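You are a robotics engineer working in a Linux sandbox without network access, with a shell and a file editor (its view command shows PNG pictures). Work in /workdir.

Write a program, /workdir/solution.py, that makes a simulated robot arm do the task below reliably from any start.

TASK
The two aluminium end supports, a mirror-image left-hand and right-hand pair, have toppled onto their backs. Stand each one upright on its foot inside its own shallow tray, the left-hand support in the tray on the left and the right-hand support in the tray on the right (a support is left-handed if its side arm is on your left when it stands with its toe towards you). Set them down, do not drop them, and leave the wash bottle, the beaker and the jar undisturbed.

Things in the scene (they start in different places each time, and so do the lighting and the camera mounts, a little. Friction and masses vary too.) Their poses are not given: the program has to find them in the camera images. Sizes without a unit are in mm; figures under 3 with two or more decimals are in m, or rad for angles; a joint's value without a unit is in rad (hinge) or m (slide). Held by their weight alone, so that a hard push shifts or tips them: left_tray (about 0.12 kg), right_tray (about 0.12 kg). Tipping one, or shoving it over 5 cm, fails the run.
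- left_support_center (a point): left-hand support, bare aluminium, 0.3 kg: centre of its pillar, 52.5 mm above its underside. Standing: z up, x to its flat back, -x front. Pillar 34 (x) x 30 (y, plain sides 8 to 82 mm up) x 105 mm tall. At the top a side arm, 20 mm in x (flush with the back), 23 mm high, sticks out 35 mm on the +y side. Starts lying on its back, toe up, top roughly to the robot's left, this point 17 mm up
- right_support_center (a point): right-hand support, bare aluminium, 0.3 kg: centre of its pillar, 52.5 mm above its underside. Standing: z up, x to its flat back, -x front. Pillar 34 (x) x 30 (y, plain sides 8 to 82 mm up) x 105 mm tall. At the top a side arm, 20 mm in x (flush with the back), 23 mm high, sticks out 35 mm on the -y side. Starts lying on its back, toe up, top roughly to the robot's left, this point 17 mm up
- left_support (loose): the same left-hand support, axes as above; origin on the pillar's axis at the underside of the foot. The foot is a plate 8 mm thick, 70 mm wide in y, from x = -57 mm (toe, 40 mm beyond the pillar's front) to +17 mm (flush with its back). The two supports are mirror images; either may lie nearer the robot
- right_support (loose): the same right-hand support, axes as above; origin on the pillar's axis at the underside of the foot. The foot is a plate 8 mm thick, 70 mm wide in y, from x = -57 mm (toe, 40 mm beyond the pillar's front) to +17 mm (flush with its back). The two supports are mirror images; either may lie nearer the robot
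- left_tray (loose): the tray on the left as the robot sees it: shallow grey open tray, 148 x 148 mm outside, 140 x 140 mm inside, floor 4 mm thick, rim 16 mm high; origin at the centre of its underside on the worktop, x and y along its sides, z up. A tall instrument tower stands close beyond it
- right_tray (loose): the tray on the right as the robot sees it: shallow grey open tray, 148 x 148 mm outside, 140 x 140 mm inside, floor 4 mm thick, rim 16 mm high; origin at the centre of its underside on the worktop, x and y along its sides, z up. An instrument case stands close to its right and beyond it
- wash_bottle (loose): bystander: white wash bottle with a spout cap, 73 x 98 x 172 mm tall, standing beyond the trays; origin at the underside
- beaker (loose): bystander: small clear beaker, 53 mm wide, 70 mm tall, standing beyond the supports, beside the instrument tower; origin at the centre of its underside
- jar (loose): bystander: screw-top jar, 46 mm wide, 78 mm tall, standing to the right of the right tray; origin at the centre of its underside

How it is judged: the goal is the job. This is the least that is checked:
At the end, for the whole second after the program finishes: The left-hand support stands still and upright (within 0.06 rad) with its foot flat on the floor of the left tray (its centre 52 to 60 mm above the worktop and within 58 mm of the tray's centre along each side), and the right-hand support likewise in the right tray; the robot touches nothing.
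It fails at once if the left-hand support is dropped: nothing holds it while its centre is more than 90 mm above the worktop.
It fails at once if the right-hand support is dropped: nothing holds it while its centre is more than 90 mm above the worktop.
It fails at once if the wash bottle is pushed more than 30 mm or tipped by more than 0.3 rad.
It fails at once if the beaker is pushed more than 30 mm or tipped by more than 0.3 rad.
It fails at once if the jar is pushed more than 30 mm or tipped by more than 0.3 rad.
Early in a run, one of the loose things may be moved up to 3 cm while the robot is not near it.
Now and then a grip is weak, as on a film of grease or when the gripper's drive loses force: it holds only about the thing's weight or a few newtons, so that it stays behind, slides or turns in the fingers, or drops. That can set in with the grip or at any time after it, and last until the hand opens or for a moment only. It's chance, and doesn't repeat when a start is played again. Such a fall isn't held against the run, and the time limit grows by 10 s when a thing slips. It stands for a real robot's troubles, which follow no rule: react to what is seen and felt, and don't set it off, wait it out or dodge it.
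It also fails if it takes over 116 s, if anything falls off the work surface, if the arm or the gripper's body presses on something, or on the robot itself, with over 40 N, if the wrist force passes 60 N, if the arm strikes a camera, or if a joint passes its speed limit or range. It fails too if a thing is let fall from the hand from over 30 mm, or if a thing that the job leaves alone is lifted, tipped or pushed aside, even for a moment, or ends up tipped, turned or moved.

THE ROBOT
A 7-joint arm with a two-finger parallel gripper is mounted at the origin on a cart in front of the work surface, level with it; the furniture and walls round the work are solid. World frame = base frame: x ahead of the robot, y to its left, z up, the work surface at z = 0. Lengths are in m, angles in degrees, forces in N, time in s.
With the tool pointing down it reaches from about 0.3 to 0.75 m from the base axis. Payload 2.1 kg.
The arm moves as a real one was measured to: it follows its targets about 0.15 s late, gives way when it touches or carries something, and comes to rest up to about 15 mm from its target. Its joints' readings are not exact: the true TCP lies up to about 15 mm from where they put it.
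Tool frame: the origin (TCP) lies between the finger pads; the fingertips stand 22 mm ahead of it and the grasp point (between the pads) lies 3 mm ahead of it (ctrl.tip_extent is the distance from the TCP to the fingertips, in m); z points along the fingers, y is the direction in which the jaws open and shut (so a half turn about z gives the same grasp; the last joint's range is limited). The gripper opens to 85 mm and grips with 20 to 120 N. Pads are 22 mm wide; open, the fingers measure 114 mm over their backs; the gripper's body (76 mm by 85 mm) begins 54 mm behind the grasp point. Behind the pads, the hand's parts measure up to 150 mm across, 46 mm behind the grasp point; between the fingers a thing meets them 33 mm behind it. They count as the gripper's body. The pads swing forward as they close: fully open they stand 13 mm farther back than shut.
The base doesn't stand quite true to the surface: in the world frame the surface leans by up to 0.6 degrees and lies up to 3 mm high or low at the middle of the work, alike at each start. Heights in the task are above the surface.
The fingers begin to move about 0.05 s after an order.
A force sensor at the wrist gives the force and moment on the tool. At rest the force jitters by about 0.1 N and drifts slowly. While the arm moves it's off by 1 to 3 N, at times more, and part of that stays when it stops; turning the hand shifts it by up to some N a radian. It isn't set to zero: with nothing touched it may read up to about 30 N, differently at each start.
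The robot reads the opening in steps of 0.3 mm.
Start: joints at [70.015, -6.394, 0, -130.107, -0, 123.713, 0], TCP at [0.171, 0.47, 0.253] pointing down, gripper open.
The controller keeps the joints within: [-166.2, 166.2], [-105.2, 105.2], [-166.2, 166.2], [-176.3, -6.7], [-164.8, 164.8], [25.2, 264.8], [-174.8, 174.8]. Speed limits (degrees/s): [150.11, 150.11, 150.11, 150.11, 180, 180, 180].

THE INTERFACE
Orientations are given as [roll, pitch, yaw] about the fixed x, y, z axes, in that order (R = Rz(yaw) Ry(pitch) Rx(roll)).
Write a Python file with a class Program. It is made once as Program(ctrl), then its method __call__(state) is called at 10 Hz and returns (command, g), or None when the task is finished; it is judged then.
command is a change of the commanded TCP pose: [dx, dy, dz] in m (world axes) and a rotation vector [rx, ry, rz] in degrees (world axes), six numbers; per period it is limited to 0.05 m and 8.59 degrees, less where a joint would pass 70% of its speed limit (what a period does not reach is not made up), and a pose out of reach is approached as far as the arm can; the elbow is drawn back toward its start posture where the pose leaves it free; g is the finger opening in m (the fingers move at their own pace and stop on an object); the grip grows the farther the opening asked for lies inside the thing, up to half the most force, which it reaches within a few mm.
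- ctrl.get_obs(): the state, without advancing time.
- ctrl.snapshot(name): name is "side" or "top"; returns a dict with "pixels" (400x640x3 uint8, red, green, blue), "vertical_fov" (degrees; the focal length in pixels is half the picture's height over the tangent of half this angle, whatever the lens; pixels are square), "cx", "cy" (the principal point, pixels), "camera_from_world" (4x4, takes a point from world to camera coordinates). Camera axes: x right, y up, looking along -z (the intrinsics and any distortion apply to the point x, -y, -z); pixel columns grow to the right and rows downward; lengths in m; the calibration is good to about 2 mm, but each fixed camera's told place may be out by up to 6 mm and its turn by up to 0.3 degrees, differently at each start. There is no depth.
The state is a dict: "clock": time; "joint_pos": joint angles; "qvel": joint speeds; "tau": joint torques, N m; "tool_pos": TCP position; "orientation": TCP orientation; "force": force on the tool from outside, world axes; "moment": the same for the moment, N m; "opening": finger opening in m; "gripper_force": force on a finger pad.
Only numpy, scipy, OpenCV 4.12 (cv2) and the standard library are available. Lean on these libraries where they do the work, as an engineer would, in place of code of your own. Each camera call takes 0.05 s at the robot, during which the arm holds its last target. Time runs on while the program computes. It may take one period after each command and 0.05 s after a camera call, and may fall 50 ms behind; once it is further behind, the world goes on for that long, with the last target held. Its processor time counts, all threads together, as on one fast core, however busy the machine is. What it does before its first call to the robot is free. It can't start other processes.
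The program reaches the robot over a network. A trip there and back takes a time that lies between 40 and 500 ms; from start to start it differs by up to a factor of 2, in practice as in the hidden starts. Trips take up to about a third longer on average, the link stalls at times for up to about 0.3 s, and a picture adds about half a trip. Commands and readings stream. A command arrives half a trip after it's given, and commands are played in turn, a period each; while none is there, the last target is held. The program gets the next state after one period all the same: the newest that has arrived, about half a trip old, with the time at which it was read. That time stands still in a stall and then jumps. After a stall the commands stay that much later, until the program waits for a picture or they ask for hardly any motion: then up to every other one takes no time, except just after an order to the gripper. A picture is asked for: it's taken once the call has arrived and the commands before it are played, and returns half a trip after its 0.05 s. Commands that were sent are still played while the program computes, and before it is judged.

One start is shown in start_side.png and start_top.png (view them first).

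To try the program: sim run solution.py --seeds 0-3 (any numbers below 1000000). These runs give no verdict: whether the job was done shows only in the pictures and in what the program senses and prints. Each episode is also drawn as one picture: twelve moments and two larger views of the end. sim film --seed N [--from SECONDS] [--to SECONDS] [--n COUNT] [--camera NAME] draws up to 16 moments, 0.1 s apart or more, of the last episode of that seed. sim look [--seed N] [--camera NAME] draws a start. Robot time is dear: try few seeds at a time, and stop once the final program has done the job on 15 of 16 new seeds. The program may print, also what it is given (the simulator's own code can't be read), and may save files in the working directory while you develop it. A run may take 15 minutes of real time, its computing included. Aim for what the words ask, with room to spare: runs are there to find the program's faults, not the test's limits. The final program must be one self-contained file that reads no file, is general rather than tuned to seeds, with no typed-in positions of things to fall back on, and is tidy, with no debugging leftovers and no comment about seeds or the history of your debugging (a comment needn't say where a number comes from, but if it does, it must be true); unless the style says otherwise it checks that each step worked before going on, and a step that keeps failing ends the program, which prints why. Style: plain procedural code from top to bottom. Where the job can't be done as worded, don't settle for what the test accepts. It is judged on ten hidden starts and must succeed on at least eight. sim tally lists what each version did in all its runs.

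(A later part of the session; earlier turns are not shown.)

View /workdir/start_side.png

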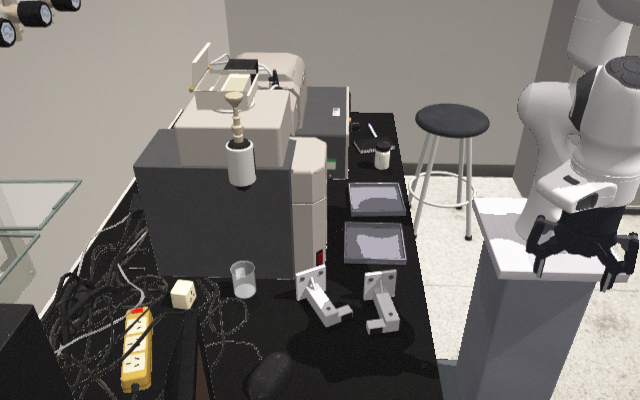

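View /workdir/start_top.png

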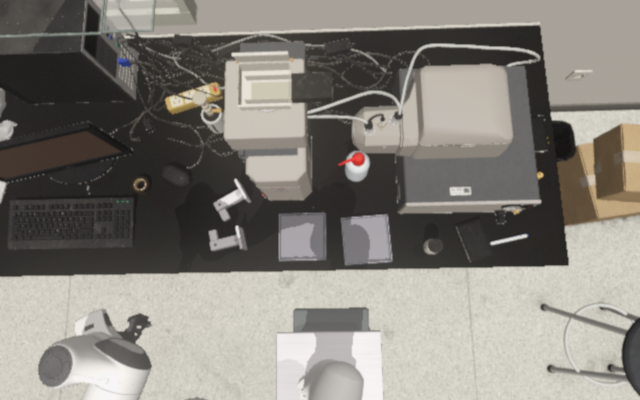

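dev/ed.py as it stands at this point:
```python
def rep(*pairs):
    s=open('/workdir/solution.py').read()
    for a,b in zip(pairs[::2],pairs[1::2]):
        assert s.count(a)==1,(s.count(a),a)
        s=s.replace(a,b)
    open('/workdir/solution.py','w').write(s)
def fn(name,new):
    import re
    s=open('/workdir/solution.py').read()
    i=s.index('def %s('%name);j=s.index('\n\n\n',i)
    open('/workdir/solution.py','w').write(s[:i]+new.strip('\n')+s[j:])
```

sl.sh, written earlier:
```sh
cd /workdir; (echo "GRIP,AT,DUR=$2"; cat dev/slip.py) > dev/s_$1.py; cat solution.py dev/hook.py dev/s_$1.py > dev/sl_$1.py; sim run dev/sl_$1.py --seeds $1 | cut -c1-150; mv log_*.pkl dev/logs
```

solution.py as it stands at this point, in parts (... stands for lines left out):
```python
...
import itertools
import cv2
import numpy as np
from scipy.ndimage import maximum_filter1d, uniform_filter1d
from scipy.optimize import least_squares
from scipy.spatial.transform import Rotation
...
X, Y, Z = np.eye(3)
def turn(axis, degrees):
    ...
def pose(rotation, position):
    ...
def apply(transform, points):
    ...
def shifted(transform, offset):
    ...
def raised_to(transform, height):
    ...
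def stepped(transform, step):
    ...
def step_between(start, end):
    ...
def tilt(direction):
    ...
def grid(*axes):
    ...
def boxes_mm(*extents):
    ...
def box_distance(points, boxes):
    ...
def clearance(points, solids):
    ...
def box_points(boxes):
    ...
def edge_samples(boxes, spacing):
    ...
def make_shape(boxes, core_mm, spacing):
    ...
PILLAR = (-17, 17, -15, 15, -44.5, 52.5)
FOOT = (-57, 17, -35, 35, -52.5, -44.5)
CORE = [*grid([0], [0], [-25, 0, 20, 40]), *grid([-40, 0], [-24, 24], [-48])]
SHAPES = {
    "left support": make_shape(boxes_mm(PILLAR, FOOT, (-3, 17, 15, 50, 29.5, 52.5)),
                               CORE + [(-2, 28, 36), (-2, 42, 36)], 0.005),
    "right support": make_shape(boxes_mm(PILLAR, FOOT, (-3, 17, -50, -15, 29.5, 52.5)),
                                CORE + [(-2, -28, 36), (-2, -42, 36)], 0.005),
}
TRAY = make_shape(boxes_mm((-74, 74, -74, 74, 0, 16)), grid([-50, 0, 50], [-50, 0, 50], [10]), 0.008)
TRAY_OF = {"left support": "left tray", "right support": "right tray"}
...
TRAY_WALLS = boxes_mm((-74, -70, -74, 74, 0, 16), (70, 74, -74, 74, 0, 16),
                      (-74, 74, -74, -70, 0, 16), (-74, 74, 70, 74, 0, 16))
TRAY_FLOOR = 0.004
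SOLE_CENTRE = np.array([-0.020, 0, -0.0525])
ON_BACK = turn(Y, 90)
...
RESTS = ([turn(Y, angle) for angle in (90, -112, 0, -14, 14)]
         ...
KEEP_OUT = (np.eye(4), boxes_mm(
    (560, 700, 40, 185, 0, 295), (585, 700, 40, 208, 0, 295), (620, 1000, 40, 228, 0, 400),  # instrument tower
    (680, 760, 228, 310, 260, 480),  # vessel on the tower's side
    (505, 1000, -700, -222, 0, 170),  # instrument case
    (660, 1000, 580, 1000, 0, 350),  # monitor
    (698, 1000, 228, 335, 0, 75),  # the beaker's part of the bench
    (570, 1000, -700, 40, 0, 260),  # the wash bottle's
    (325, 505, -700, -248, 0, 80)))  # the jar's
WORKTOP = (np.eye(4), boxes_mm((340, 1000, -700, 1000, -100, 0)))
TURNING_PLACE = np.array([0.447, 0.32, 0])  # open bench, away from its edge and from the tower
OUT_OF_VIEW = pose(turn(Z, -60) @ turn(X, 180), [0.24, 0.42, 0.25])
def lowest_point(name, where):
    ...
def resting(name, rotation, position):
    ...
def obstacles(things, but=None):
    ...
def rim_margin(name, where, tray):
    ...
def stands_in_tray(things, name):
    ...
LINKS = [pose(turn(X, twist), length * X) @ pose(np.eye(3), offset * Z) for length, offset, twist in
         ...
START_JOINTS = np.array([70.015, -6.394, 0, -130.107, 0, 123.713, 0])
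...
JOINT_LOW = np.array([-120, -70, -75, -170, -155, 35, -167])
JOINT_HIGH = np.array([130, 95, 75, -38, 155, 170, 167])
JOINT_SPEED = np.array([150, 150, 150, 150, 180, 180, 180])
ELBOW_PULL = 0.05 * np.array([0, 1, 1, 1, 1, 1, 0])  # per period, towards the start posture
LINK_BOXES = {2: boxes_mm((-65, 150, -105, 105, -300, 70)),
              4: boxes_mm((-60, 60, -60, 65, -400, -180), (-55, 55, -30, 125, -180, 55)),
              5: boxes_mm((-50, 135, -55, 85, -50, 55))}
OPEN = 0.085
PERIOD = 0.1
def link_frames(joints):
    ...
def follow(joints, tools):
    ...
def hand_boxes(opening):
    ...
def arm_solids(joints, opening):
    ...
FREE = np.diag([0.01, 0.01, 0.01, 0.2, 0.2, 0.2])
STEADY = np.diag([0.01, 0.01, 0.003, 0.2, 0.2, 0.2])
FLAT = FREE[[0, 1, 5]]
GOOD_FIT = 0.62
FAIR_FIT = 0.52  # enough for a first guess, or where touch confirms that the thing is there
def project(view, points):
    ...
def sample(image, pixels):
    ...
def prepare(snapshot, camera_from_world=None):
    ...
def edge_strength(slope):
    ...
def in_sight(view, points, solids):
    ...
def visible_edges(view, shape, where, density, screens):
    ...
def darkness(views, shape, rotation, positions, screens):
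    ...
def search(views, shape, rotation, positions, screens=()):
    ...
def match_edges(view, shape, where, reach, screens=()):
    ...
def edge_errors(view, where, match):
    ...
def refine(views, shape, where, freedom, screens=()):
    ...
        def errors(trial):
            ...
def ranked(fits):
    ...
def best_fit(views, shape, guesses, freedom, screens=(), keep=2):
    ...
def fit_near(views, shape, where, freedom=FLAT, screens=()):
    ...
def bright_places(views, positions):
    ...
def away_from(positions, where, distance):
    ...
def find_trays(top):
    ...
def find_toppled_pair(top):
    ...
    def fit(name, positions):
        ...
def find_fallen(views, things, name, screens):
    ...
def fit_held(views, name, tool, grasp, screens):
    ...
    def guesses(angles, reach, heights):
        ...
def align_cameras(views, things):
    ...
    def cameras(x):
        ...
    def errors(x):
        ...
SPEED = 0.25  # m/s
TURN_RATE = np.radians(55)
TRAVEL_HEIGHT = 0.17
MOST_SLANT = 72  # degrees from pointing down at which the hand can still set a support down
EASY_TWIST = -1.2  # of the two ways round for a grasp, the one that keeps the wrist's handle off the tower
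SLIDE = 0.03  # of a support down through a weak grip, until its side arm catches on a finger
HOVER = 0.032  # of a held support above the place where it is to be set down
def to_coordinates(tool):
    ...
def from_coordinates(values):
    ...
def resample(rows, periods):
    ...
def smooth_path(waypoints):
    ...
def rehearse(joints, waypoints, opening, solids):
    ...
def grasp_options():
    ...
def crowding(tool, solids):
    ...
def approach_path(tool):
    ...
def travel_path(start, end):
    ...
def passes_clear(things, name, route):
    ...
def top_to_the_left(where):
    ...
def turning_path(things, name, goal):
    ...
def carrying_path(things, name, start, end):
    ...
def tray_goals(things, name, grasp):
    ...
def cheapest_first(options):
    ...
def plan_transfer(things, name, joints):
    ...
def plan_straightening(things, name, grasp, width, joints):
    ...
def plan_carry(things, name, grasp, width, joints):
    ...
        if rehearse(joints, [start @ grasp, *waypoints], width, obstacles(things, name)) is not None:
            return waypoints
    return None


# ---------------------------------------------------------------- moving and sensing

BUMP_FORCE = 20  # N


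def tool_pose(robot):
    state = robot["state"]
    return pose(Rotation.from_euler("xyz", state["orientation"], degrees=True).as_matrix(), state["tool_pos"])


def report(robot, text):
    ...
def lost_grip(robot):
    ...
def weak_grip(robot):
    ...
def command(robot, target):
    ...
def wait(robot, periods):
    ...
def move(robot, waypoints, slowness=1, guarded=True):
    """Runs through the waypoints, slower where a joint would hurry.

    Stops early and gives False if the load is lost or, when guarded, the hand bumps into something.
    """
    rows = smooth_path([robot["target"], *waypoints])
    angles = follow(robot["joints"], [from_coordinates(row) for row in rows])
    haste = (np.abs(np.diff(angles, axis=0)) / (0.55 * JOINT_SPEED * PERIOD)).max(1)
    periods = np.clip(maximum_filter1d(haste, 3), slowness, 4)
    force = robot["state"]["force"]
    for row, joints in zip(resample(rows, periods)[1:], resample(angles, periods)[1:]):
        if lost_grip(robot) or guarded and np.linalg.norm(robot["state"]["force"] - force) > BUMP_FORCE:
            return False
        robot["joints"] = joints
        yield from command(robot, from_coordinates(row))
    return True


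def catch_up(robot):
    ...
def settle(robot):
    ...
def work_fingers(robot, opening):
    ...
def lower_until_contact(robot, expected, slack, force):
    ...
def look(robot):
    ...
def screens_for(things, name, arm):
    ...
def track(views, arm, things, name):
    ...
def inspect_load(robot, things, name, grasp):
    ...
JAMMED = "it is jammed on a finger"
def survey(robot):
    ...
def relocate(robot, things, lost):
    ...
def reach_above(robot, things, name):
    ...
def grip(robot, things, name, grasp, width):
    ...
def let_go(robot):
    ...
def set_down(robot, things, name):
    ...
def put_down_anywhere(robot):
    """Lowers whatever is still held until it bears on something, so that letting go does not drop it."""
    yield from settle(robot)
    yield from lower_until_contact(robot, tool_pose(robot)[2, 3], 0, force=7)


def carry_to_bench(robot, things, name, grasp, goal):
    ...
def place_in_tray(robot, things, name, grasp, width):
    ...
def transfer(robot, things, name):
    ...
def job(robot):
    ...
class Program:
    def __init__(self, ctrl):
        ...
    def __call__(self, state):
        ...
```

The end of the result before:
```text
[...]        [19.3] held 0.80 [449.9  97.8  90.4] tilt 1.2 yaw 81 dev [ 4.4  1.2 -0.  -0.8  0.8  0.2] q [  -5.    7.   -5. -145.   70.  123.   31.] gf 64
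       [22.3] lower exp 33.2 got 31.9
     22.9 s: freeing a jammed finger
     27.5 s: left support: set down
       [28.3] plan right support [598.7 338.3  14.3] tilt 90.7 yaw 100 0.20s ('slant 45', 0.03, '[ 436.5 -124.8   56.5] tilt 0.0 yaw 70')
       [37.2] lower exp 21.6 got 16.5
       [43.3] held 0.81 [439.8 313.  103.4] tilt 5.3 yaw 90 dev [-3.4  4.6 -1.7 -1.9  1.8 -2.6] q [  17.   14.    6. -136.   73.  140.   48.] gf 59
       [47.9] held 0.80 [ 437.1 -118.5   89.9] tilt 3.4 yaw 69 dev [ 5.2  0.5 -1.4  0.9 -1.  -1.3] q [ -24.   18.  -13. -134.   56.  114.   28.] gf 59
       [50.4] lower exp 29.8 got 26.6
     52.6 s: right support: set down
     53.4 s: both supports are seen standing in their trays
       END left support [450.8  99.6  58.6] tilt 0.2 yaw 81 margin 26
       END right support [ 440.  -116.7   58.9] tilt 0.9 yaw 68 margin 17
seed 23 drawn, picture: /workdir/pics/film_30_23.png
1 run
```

```bash
cd /workdir/dev; python3 - <<'E'
from ed import *
fn('let_go','''
def free_fingers(robot):
    """Half opens the hand round a standing support; tells whether the pads are then free of it.

    A support that has slid down can jam on a pad by its side arm. The loosened fingers are then
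    pushed down the pillar to strip it off.
    """
    width = robot["state"]["opening"]
    for _ in range(3):
        yield from work_fingers(robot, width + 0.022)
        if robot["state"]["gripper_force"] < 0.5 or robot["state"]["tool_pos"][2] < BELOW_SIDE_ARM:
            return True
        report(robot, "freeing a jammed finger")
        yield from work_fingers(robot, width + 0.005)
        before = robot["state"]
        for _ in range(25):
            now = robot["state"]
            if before["tool_pos"][2] - now["tool_pos"][2] > 0.01 or now["force"][2] - before["force"][2] > 18:
                break
            yield from command(robot, shifted(robot["target"], -0.002 * Z))
        yield from settle(robot)
        yield from move(robot, [raised_to(robot["target"], tool_pose(robot)[2, 3] - 0.004)], guarded=False)
    return False


def let_go(robot):
    """Opens the hand and backs away; tells whether it came free."""
    state = robot["state"]
    may_be_jammed = 0.02 < state["opening"] < 0.04 and state["tool_pos"][2] > BELOW_SIDE_ARM
    if may_be_jammed and not (yield from free_fingers(robot)):
        return False
    yield from work_fingers(robot, OPEN)
    yield from move(robot, approach_path(robot["target"])[::-1], guarded=False)
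    return True
''')
rep('BUMP_FORCE = 20  # N\n','BUMP_FORCE = 20  # N\nBELOW_SIDE_ARM = 0.066  # tool height under which the fingers are clear of a standing support\'s side arm\n',
'''0, force=7)
''','''0, force=7)
    yield from command(robot, shifted(robot["target"], 0.008 * Z))
''',
'''        if lost_grip(robot) or guarded and np.linalg.norm(robot["state"]["force"] - force) > BUMP_FORCE:
''','''        bumped = guarded and np.linalg.norm(robot["state"]["force"] - force) > BUMP_FORCE
        if bumped or lost_grip(robot):
''')
E
cd ..; bash dev/sl.sh 21 2,38,3; bash dev/sl.sh 22 1,48,4; bash dev/sl.sh 24 1,29,2; bash dev/sl.sh 25 1,31,6; sim tally | tail -6
```

```text
seed 21: ran (55.3 s, 5.09 s of it while the program computed)
  peaks (forces smoothed over 0.04 s; joint_speed as a share of its limit): {'wrist_N': 10.37, 'joint_speed': 0.53}
  printed:
       [0.0] plan left support [431.1 325.7  17. ] tilt 90.0 yaw 96 0.20s ('slant 55', 0.03, '[453.8  89.5  56.5] tilt 0.0 yaw 80')
    log_183730.pkl
       [6.0] near 0.84 tray [ 453.  -109.2    0. ] tilt 0.0 yaw -4 moved [21.1 -1.   0. ]
       [10.7] lower exp 28.0 got 25.6
       [16.1] held 0.81 [442.1 317.5 101.7] tilt 3.6 yaw 87 dev [-3.4  8.4 -5.6  7.1  0.4 -1.6] q [  12.   15.    9. -137.   83.  135.   40.] gf 60
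       [19.2] held 0.78 [453.4  92.1  90.4] tilt 1.4 yaw 82 dev [ 1.6  0.  -1.6  0.1 -0.4  1.5] q [  -7.   12.   -3. -142.   68.  125.   33.] gf 60
       [22.2] lower exp 32.4 got 32.3
     24.1 s: left support: set down
       [24.9] plan right support [599.3 354.   16.2] tilt 90.0 yaw 97 0.20s ('slant 55', 0.03, '[468.7 -97.2  56.5] tilt 0.0 yaw 40')
       [33.7] lower exp 21.1 got 16.7
       [38.5] LOOSEN [446.3 298.9  92.5]
       [38.6] LOOSEN [444.1 296.8  93.2]
       [38.7] LOOSEN [442.6 295.5  94.9]
       [39.6] held 0.81 [437.4 317.   73.5] tilt 5.4 yaw 90 dev [ -3.2   8.3 -30.   -1.9  -2.6  -1.6] q [  11.   16.    8. -136.   82.  132.   37.] gf
       [44.2] held 0.73 [463.  -93.5  85.3] tilt 1.6 yaw 43 dev [-2.6 -1.2 -0.6  0.8 -1.6  2.8] q [ -17.    9.  -17. -148.   88.  123.   32.] gf 64
       [46.8] lower exp 27.1 got 26.2
     47.4 s: freeing a jammed finger
     52.7 s: right support: set down
     53.5 s: both supports are seen standing in their trays
       END left support [454.9  94.7  55.4] tilt 0.2 yaw 82 margin 21
       END right support [466.2 -93.5  56.1] tilt 0.7 yaw 43 margin 17
seed 21 drawn, picture: /workdir/pics/film_31_21.png
1 run
seed 22: ran (55.73 s, 6.04 s of it while the program computed)
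  peaks (forces smoothed over 0.04 s; joint_speed as a share of its limit): {'wrist_N': 11.61, 'joint_speed': 0.53}
  printed:
       [0.0] plan right support [393.4 282.6  17. ] tilt 90.0 yaw 122 0.19s ('slant 45', 0.03, '[ 442.1 -119.6   56.5] tilt 0.0 yaw 70')
    log_1823.pkl
       [5.8] near 0.59 sup [566.9 350.6  10.7] tilt 90.7 yaw 115 moved [-10.3   5.5  -6.3]
       [10.6] lower exp 26.9 got 26.0
       [17.1] held 0.78 [437.  313.4 105.8] tilt 4.1 yaw 88 dev [-6.2  1.2 -2.1  0.3  0.9  0.2] q [  19.   12.    7. -137.   76.  144.   51.] gf 62
       [17.9] LOOSEN [442.8 301.9 103.6]
       [18.0] LOOSEN [443.4 301.9 104.8]
       [18.1] LOOSEN [446.4 301.4 110.3]
       [18.2] LOOSEN [451.  297.2 119.6]
       [21.0] held 0.75 [ 450.  -116.3   58.6] tilt 5.6 yaw 62 dev [  8.9   3.2 -35.    3.7  -3.5   2.4] q [ -21.   12.  -13. -140.   65.  125.   34.]
       [23.2] held 0.77 [ 449.8 -119.4   85.3] tilt 2.0 yaw 69 dev [ 0.2  0.8  1.1 -1.   0.3 -1.3] q [ -25.    8.   -7. -139.   53.  125.   38.] gf 59
       [26.0] lower exp 27.6 got 29.9
     28.2 s: right support: set down
       [29.1] near 0.81 sup [566.7 356.8  16.4] tilt 89.9 yaw 115 moved [-10.5  11.6  -0.6]
       [29.1] plan left support [566.7 356.8  16.4] tilt 89.9 yaw 115 0.20s ('slant 55', 0.03, '[448.1 101.4  56.5] tilt 0.0 yaw 80')
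       [39.6] lower exp 27.7 got 26.2
       [45.4] held 0.79 [436.5 311.3 101.5] tilt 3.9 yaw 90 dev [-4.8  0.5 -4.4 -0.8  0.7  0.2] q [  13.   15.    7. -137.   84.  133.   37.] gf 61
       [48.3] held 0.75 [452.6 101.5  88.9] tilt 0.8 yaw 79 dev [ 3.3 -1.5 -0.9  0.1 -0.4 -0.3] q [  -8.   15.   -2. -142.   76.  120.   26.] gf 61
       [51.3] lower exp 31.5 got 30.2
     53.2 s: left support: set down
     54.0 s: both supports are seen standing in their trays
       END left support [453.9 104.8  55.8] tilt 0.7 yaw 80 margin 24
       END right support [ 449.7 -119.4   54.9] tilt 1.9 yaw 72 margin 19
seed 22 drawn, picture: /workdir/pics/film_32_22.png
1 run
seed 24: ran (78.78 s, 9.57 s of it while the program computed)
  peaks (forces smoothed over 0.04 s; joint_speed as a share of its limit): {'wrist_N': 9.78, 'joint_speed': 0.52}
  printed:
       [0.0] plan left support [410.7 336.   17. ] tilt 90.0 yaw 123 0.18s ('slant 55', 0.03, '[456.5 104.5  56.5] tilt 0.0 yaw 80')
    log_190782.pkl
       [5.8] near 0.79 sup [434.1 334.5  16.9] tilt 89.5 yaw 123 moved [23.5 -1.5 -0.1]
       [5.8] plan left support [434.1 334.5  16.9] tilt 89.5 yaw 123 0.18s ('slant 55', 0.03, '[456.5 104.6  56.5] tilt 0.0 yaw 80')
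       [12.5] lower exp 26.5 got 24.4
       [16.4] LOOSEN [459.9 310.3  88.8]
       [16.5] LOOSEN [460.9 309.1  88.6]
     19.1 s: left support: it slipped from the fingers
       [21.8] fallen 0.84 [439.  329.9  16.8] tilt 90.4 yaw 76
       [21.8] plan left support [439.  329.9  16.8] tilt 90.4 yaw 76 0.19s ('slant 55', 0.03, '[456.5 104.5  56.5] tilt 0.0 yaw 80')
       [32.1] lower exp 24.6 got 24.2
       [38.0] held 0.79 [439.1 315.7 100.7] tilt 4.1 yaw 88 dev [-4.2  3.7 -4.7  0.5  0.6  0.3] q [   9.   15.   12. -137.   85.  136.   39.] gf 59
       [41.1] held 0.78 [460.8 106.2  89. ] tilt 0.8 yaw 80 dev [ 2.9 -0.1 -0.7  0.2 -0.2  0.7] q [  -9.   15.   -0. -141.   76.  122.   28.] gf 59
       [44.2] lower exp 31.7 got 30.0
     46.2 s: left support: set down
       [47.3] near 0.80 sup [462.1 110.8  55.3] tilt 1.0 yaw 82 moved [ 1.3  4.6 -2. ]
       [47.3] plan right support [580.3 299.3  15.4] tilt 89.7 yaw 120 0.20s ('slant 45', 0.03, '[ 453.7 -115.1   56.5] tilt 0.0 yaw 60')
       [57.6] lower exp 26.7 got 24.5
       [63.8] held 0.79 [441.1 324.  105.4] tilt 5.6 yaw 89 dev [-4.  11.7 -2.2 -2.9  0.7 -0.7] q [  18.   13.    6. -136.   76.  142.   49.] gf 62
       [68.6] held 0.77 [ 446.9 -115.2   80.3] tilt 4.1 yaw 58 dev [ -2.2  -6.3 -10.6   1.4  -1.9  -2.7] q [ -22.   16.  -14. -138.   66.  119.   31.]
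       [71.0] held 0.76 [ 458.2 -117.6   87.5] tilt 1.8 yaw 54 dev [-1.2  0.2  0.9 -0.6  0.2  2.8] q [ -26.   11.   -7. -141.   69.  129.   35.] gf 62
       [74.0] lower exp 29.9 got 30.7
     75.9 s: right support: set down
     77.0 s: both supports are seen standing in their trays
       END left support [462.2 111.   55. ] tilt 1.4 yaw 82 margin 23
       END right support [ 460.1 -116.4   55. ] tilt 0.8 yaw 54 margin 15
seed 24 drawn, picture: /workdir/pics/film_33_24.png
1 run
seed 25: ran (59.48 s, 5.92 s of it while the program computed)
  peaks (forces smoothed over 0.04 s; joint_speed as a share of its limit): {'wrist_N': 12.97, 'joint_speed': 0.53}
  printed:
       [0.0] plan left support [398.9 277.3  17. ] tilt 90.0 yaw 105 0.19s ('slant 55', 0.03, '[434.3 111.7  56.5] tilt 0.0 yaw 80')
    log_159226.pkl
       [6.2] near 0.87 tray [ 438.9 -117.6    0. ] tilt 0.0 yaw 1 moved [-14.2  19.2   0. ]
       [11.0] lower exp 27.7 got 26.3
       [15.1] LOOSEN [451.8 305.8  93.9]
       [15.2] LOOSEN [450.1 305.7  94.5]
       [15.3] LOOSEN [449.3 305.6  94.9]
       [15.4] LOOSEN [448.7 305.   95.4]
       [15.5] LOOSEN [450.2 303.9  96.7]
       [15.6] LOOSEN [451.4 300.5  96.3]
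       [16.9] held 0.64 [441.6 319.9  58.3] tilt 11.2 yaw 80 dev [ -6.    9.8 -51.7  -7.    0.2  -9.1] q [  11.   15.    9. -137.   83.  135.   40.] g
       [20.5] held 0.75 [442.2 121.6  83.2] tilt 14.2 yaw 69 dev [ 7.5  8.8 -0.6 13.8 -4.2 -1.5] q [  -9.    9.   -6. -145.   74.  113.   27.] gf 58
       [23.0] held 0.74 [442.6 119.2  96.5] tilt 3.2 yaw 72 dev [-0.8  0.9 -0.1 -0.2  0.7  1.7] q [  -8.    2.   -1. -147.   67.  123.   38.] gf 58
       [26.1] lower exp 36.8 got 37.2
     28.6 s: left support: set down
       [29.7] plan right support [556.3 286.6  16.1] tilt 90.0 yaw 120 0.23s ('slant 45', 0.03, '[445.2 -98.8  56.5] tilt 0.0 yaw 70')
       [40.1] lower exp 27.1 got 24.7
       [46.8] held 0.79 [439.2 323.1 106.9] tilt 5.5 yaw 90 dev [-6.5 11.1 -1.3 -2.4  0.9  0.2] q [  18.   13.    6. -136.   75.  141.   50.] gf 63
       [51.6] held 0.75 [443.  -98.   84.9] tilt 3.6 yaw 69 dev [ 1.7 -4.4 -6.6  1.1 -1.1 -1.9] q [ -22.   17.  -12. -135.   59.  116.   30.] gf 63
       [54.3] lower exp 24.6 got 20.7
     56.4 s: right support: set down
       [57.6] near 0.78 sup [446.6 -99.5  57.6] tilt 0.6 yaw 67 moved [ 3.6 -1.5 -2.6]
     57.6 s: both supports are seen standing in their trays
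       END left support [440.9 119.2  56. ] tilt 0.4 yaw 70 margin 16
       END right support [446.6 -99.5  57.6] tilt 0.6 yaw 67 margin 22
seed 25 drawn, picture: /workdir/pics/film_34_25.png
1 run
version 9, dev/sl_23.py: 1 runs, on seeds 23; peak wrist force 13 N, highest fall 8 mm, largest shift of a thing to be left alone 0 mm
version 10, dev/sl_21.py: 1 runs, on seeds 21; peak wrist force 10 N, highest fall 4 mm, largest shift of a thing to be left alone 0 mm
version 11, dev/sl_22.py: 1 runs, on seeds 22; peak wrist force 12 N, highest fall 8 mm, largest shift of a thing to be left alone 0 mm
version 12, dev/sl_24.py: 1 runs, on seeds 24; peak wrist force 10 N, highest fall 29 mm, largest shift of a thing to be left alone 0 mm
version 13, dev/sl_25.py: 1 runs, on seeds 25; peak wrist force 13 N, highest fall 8 mm, largest shift of a thing to be left alone 0 mm
The program as it stands hasn't run.
```

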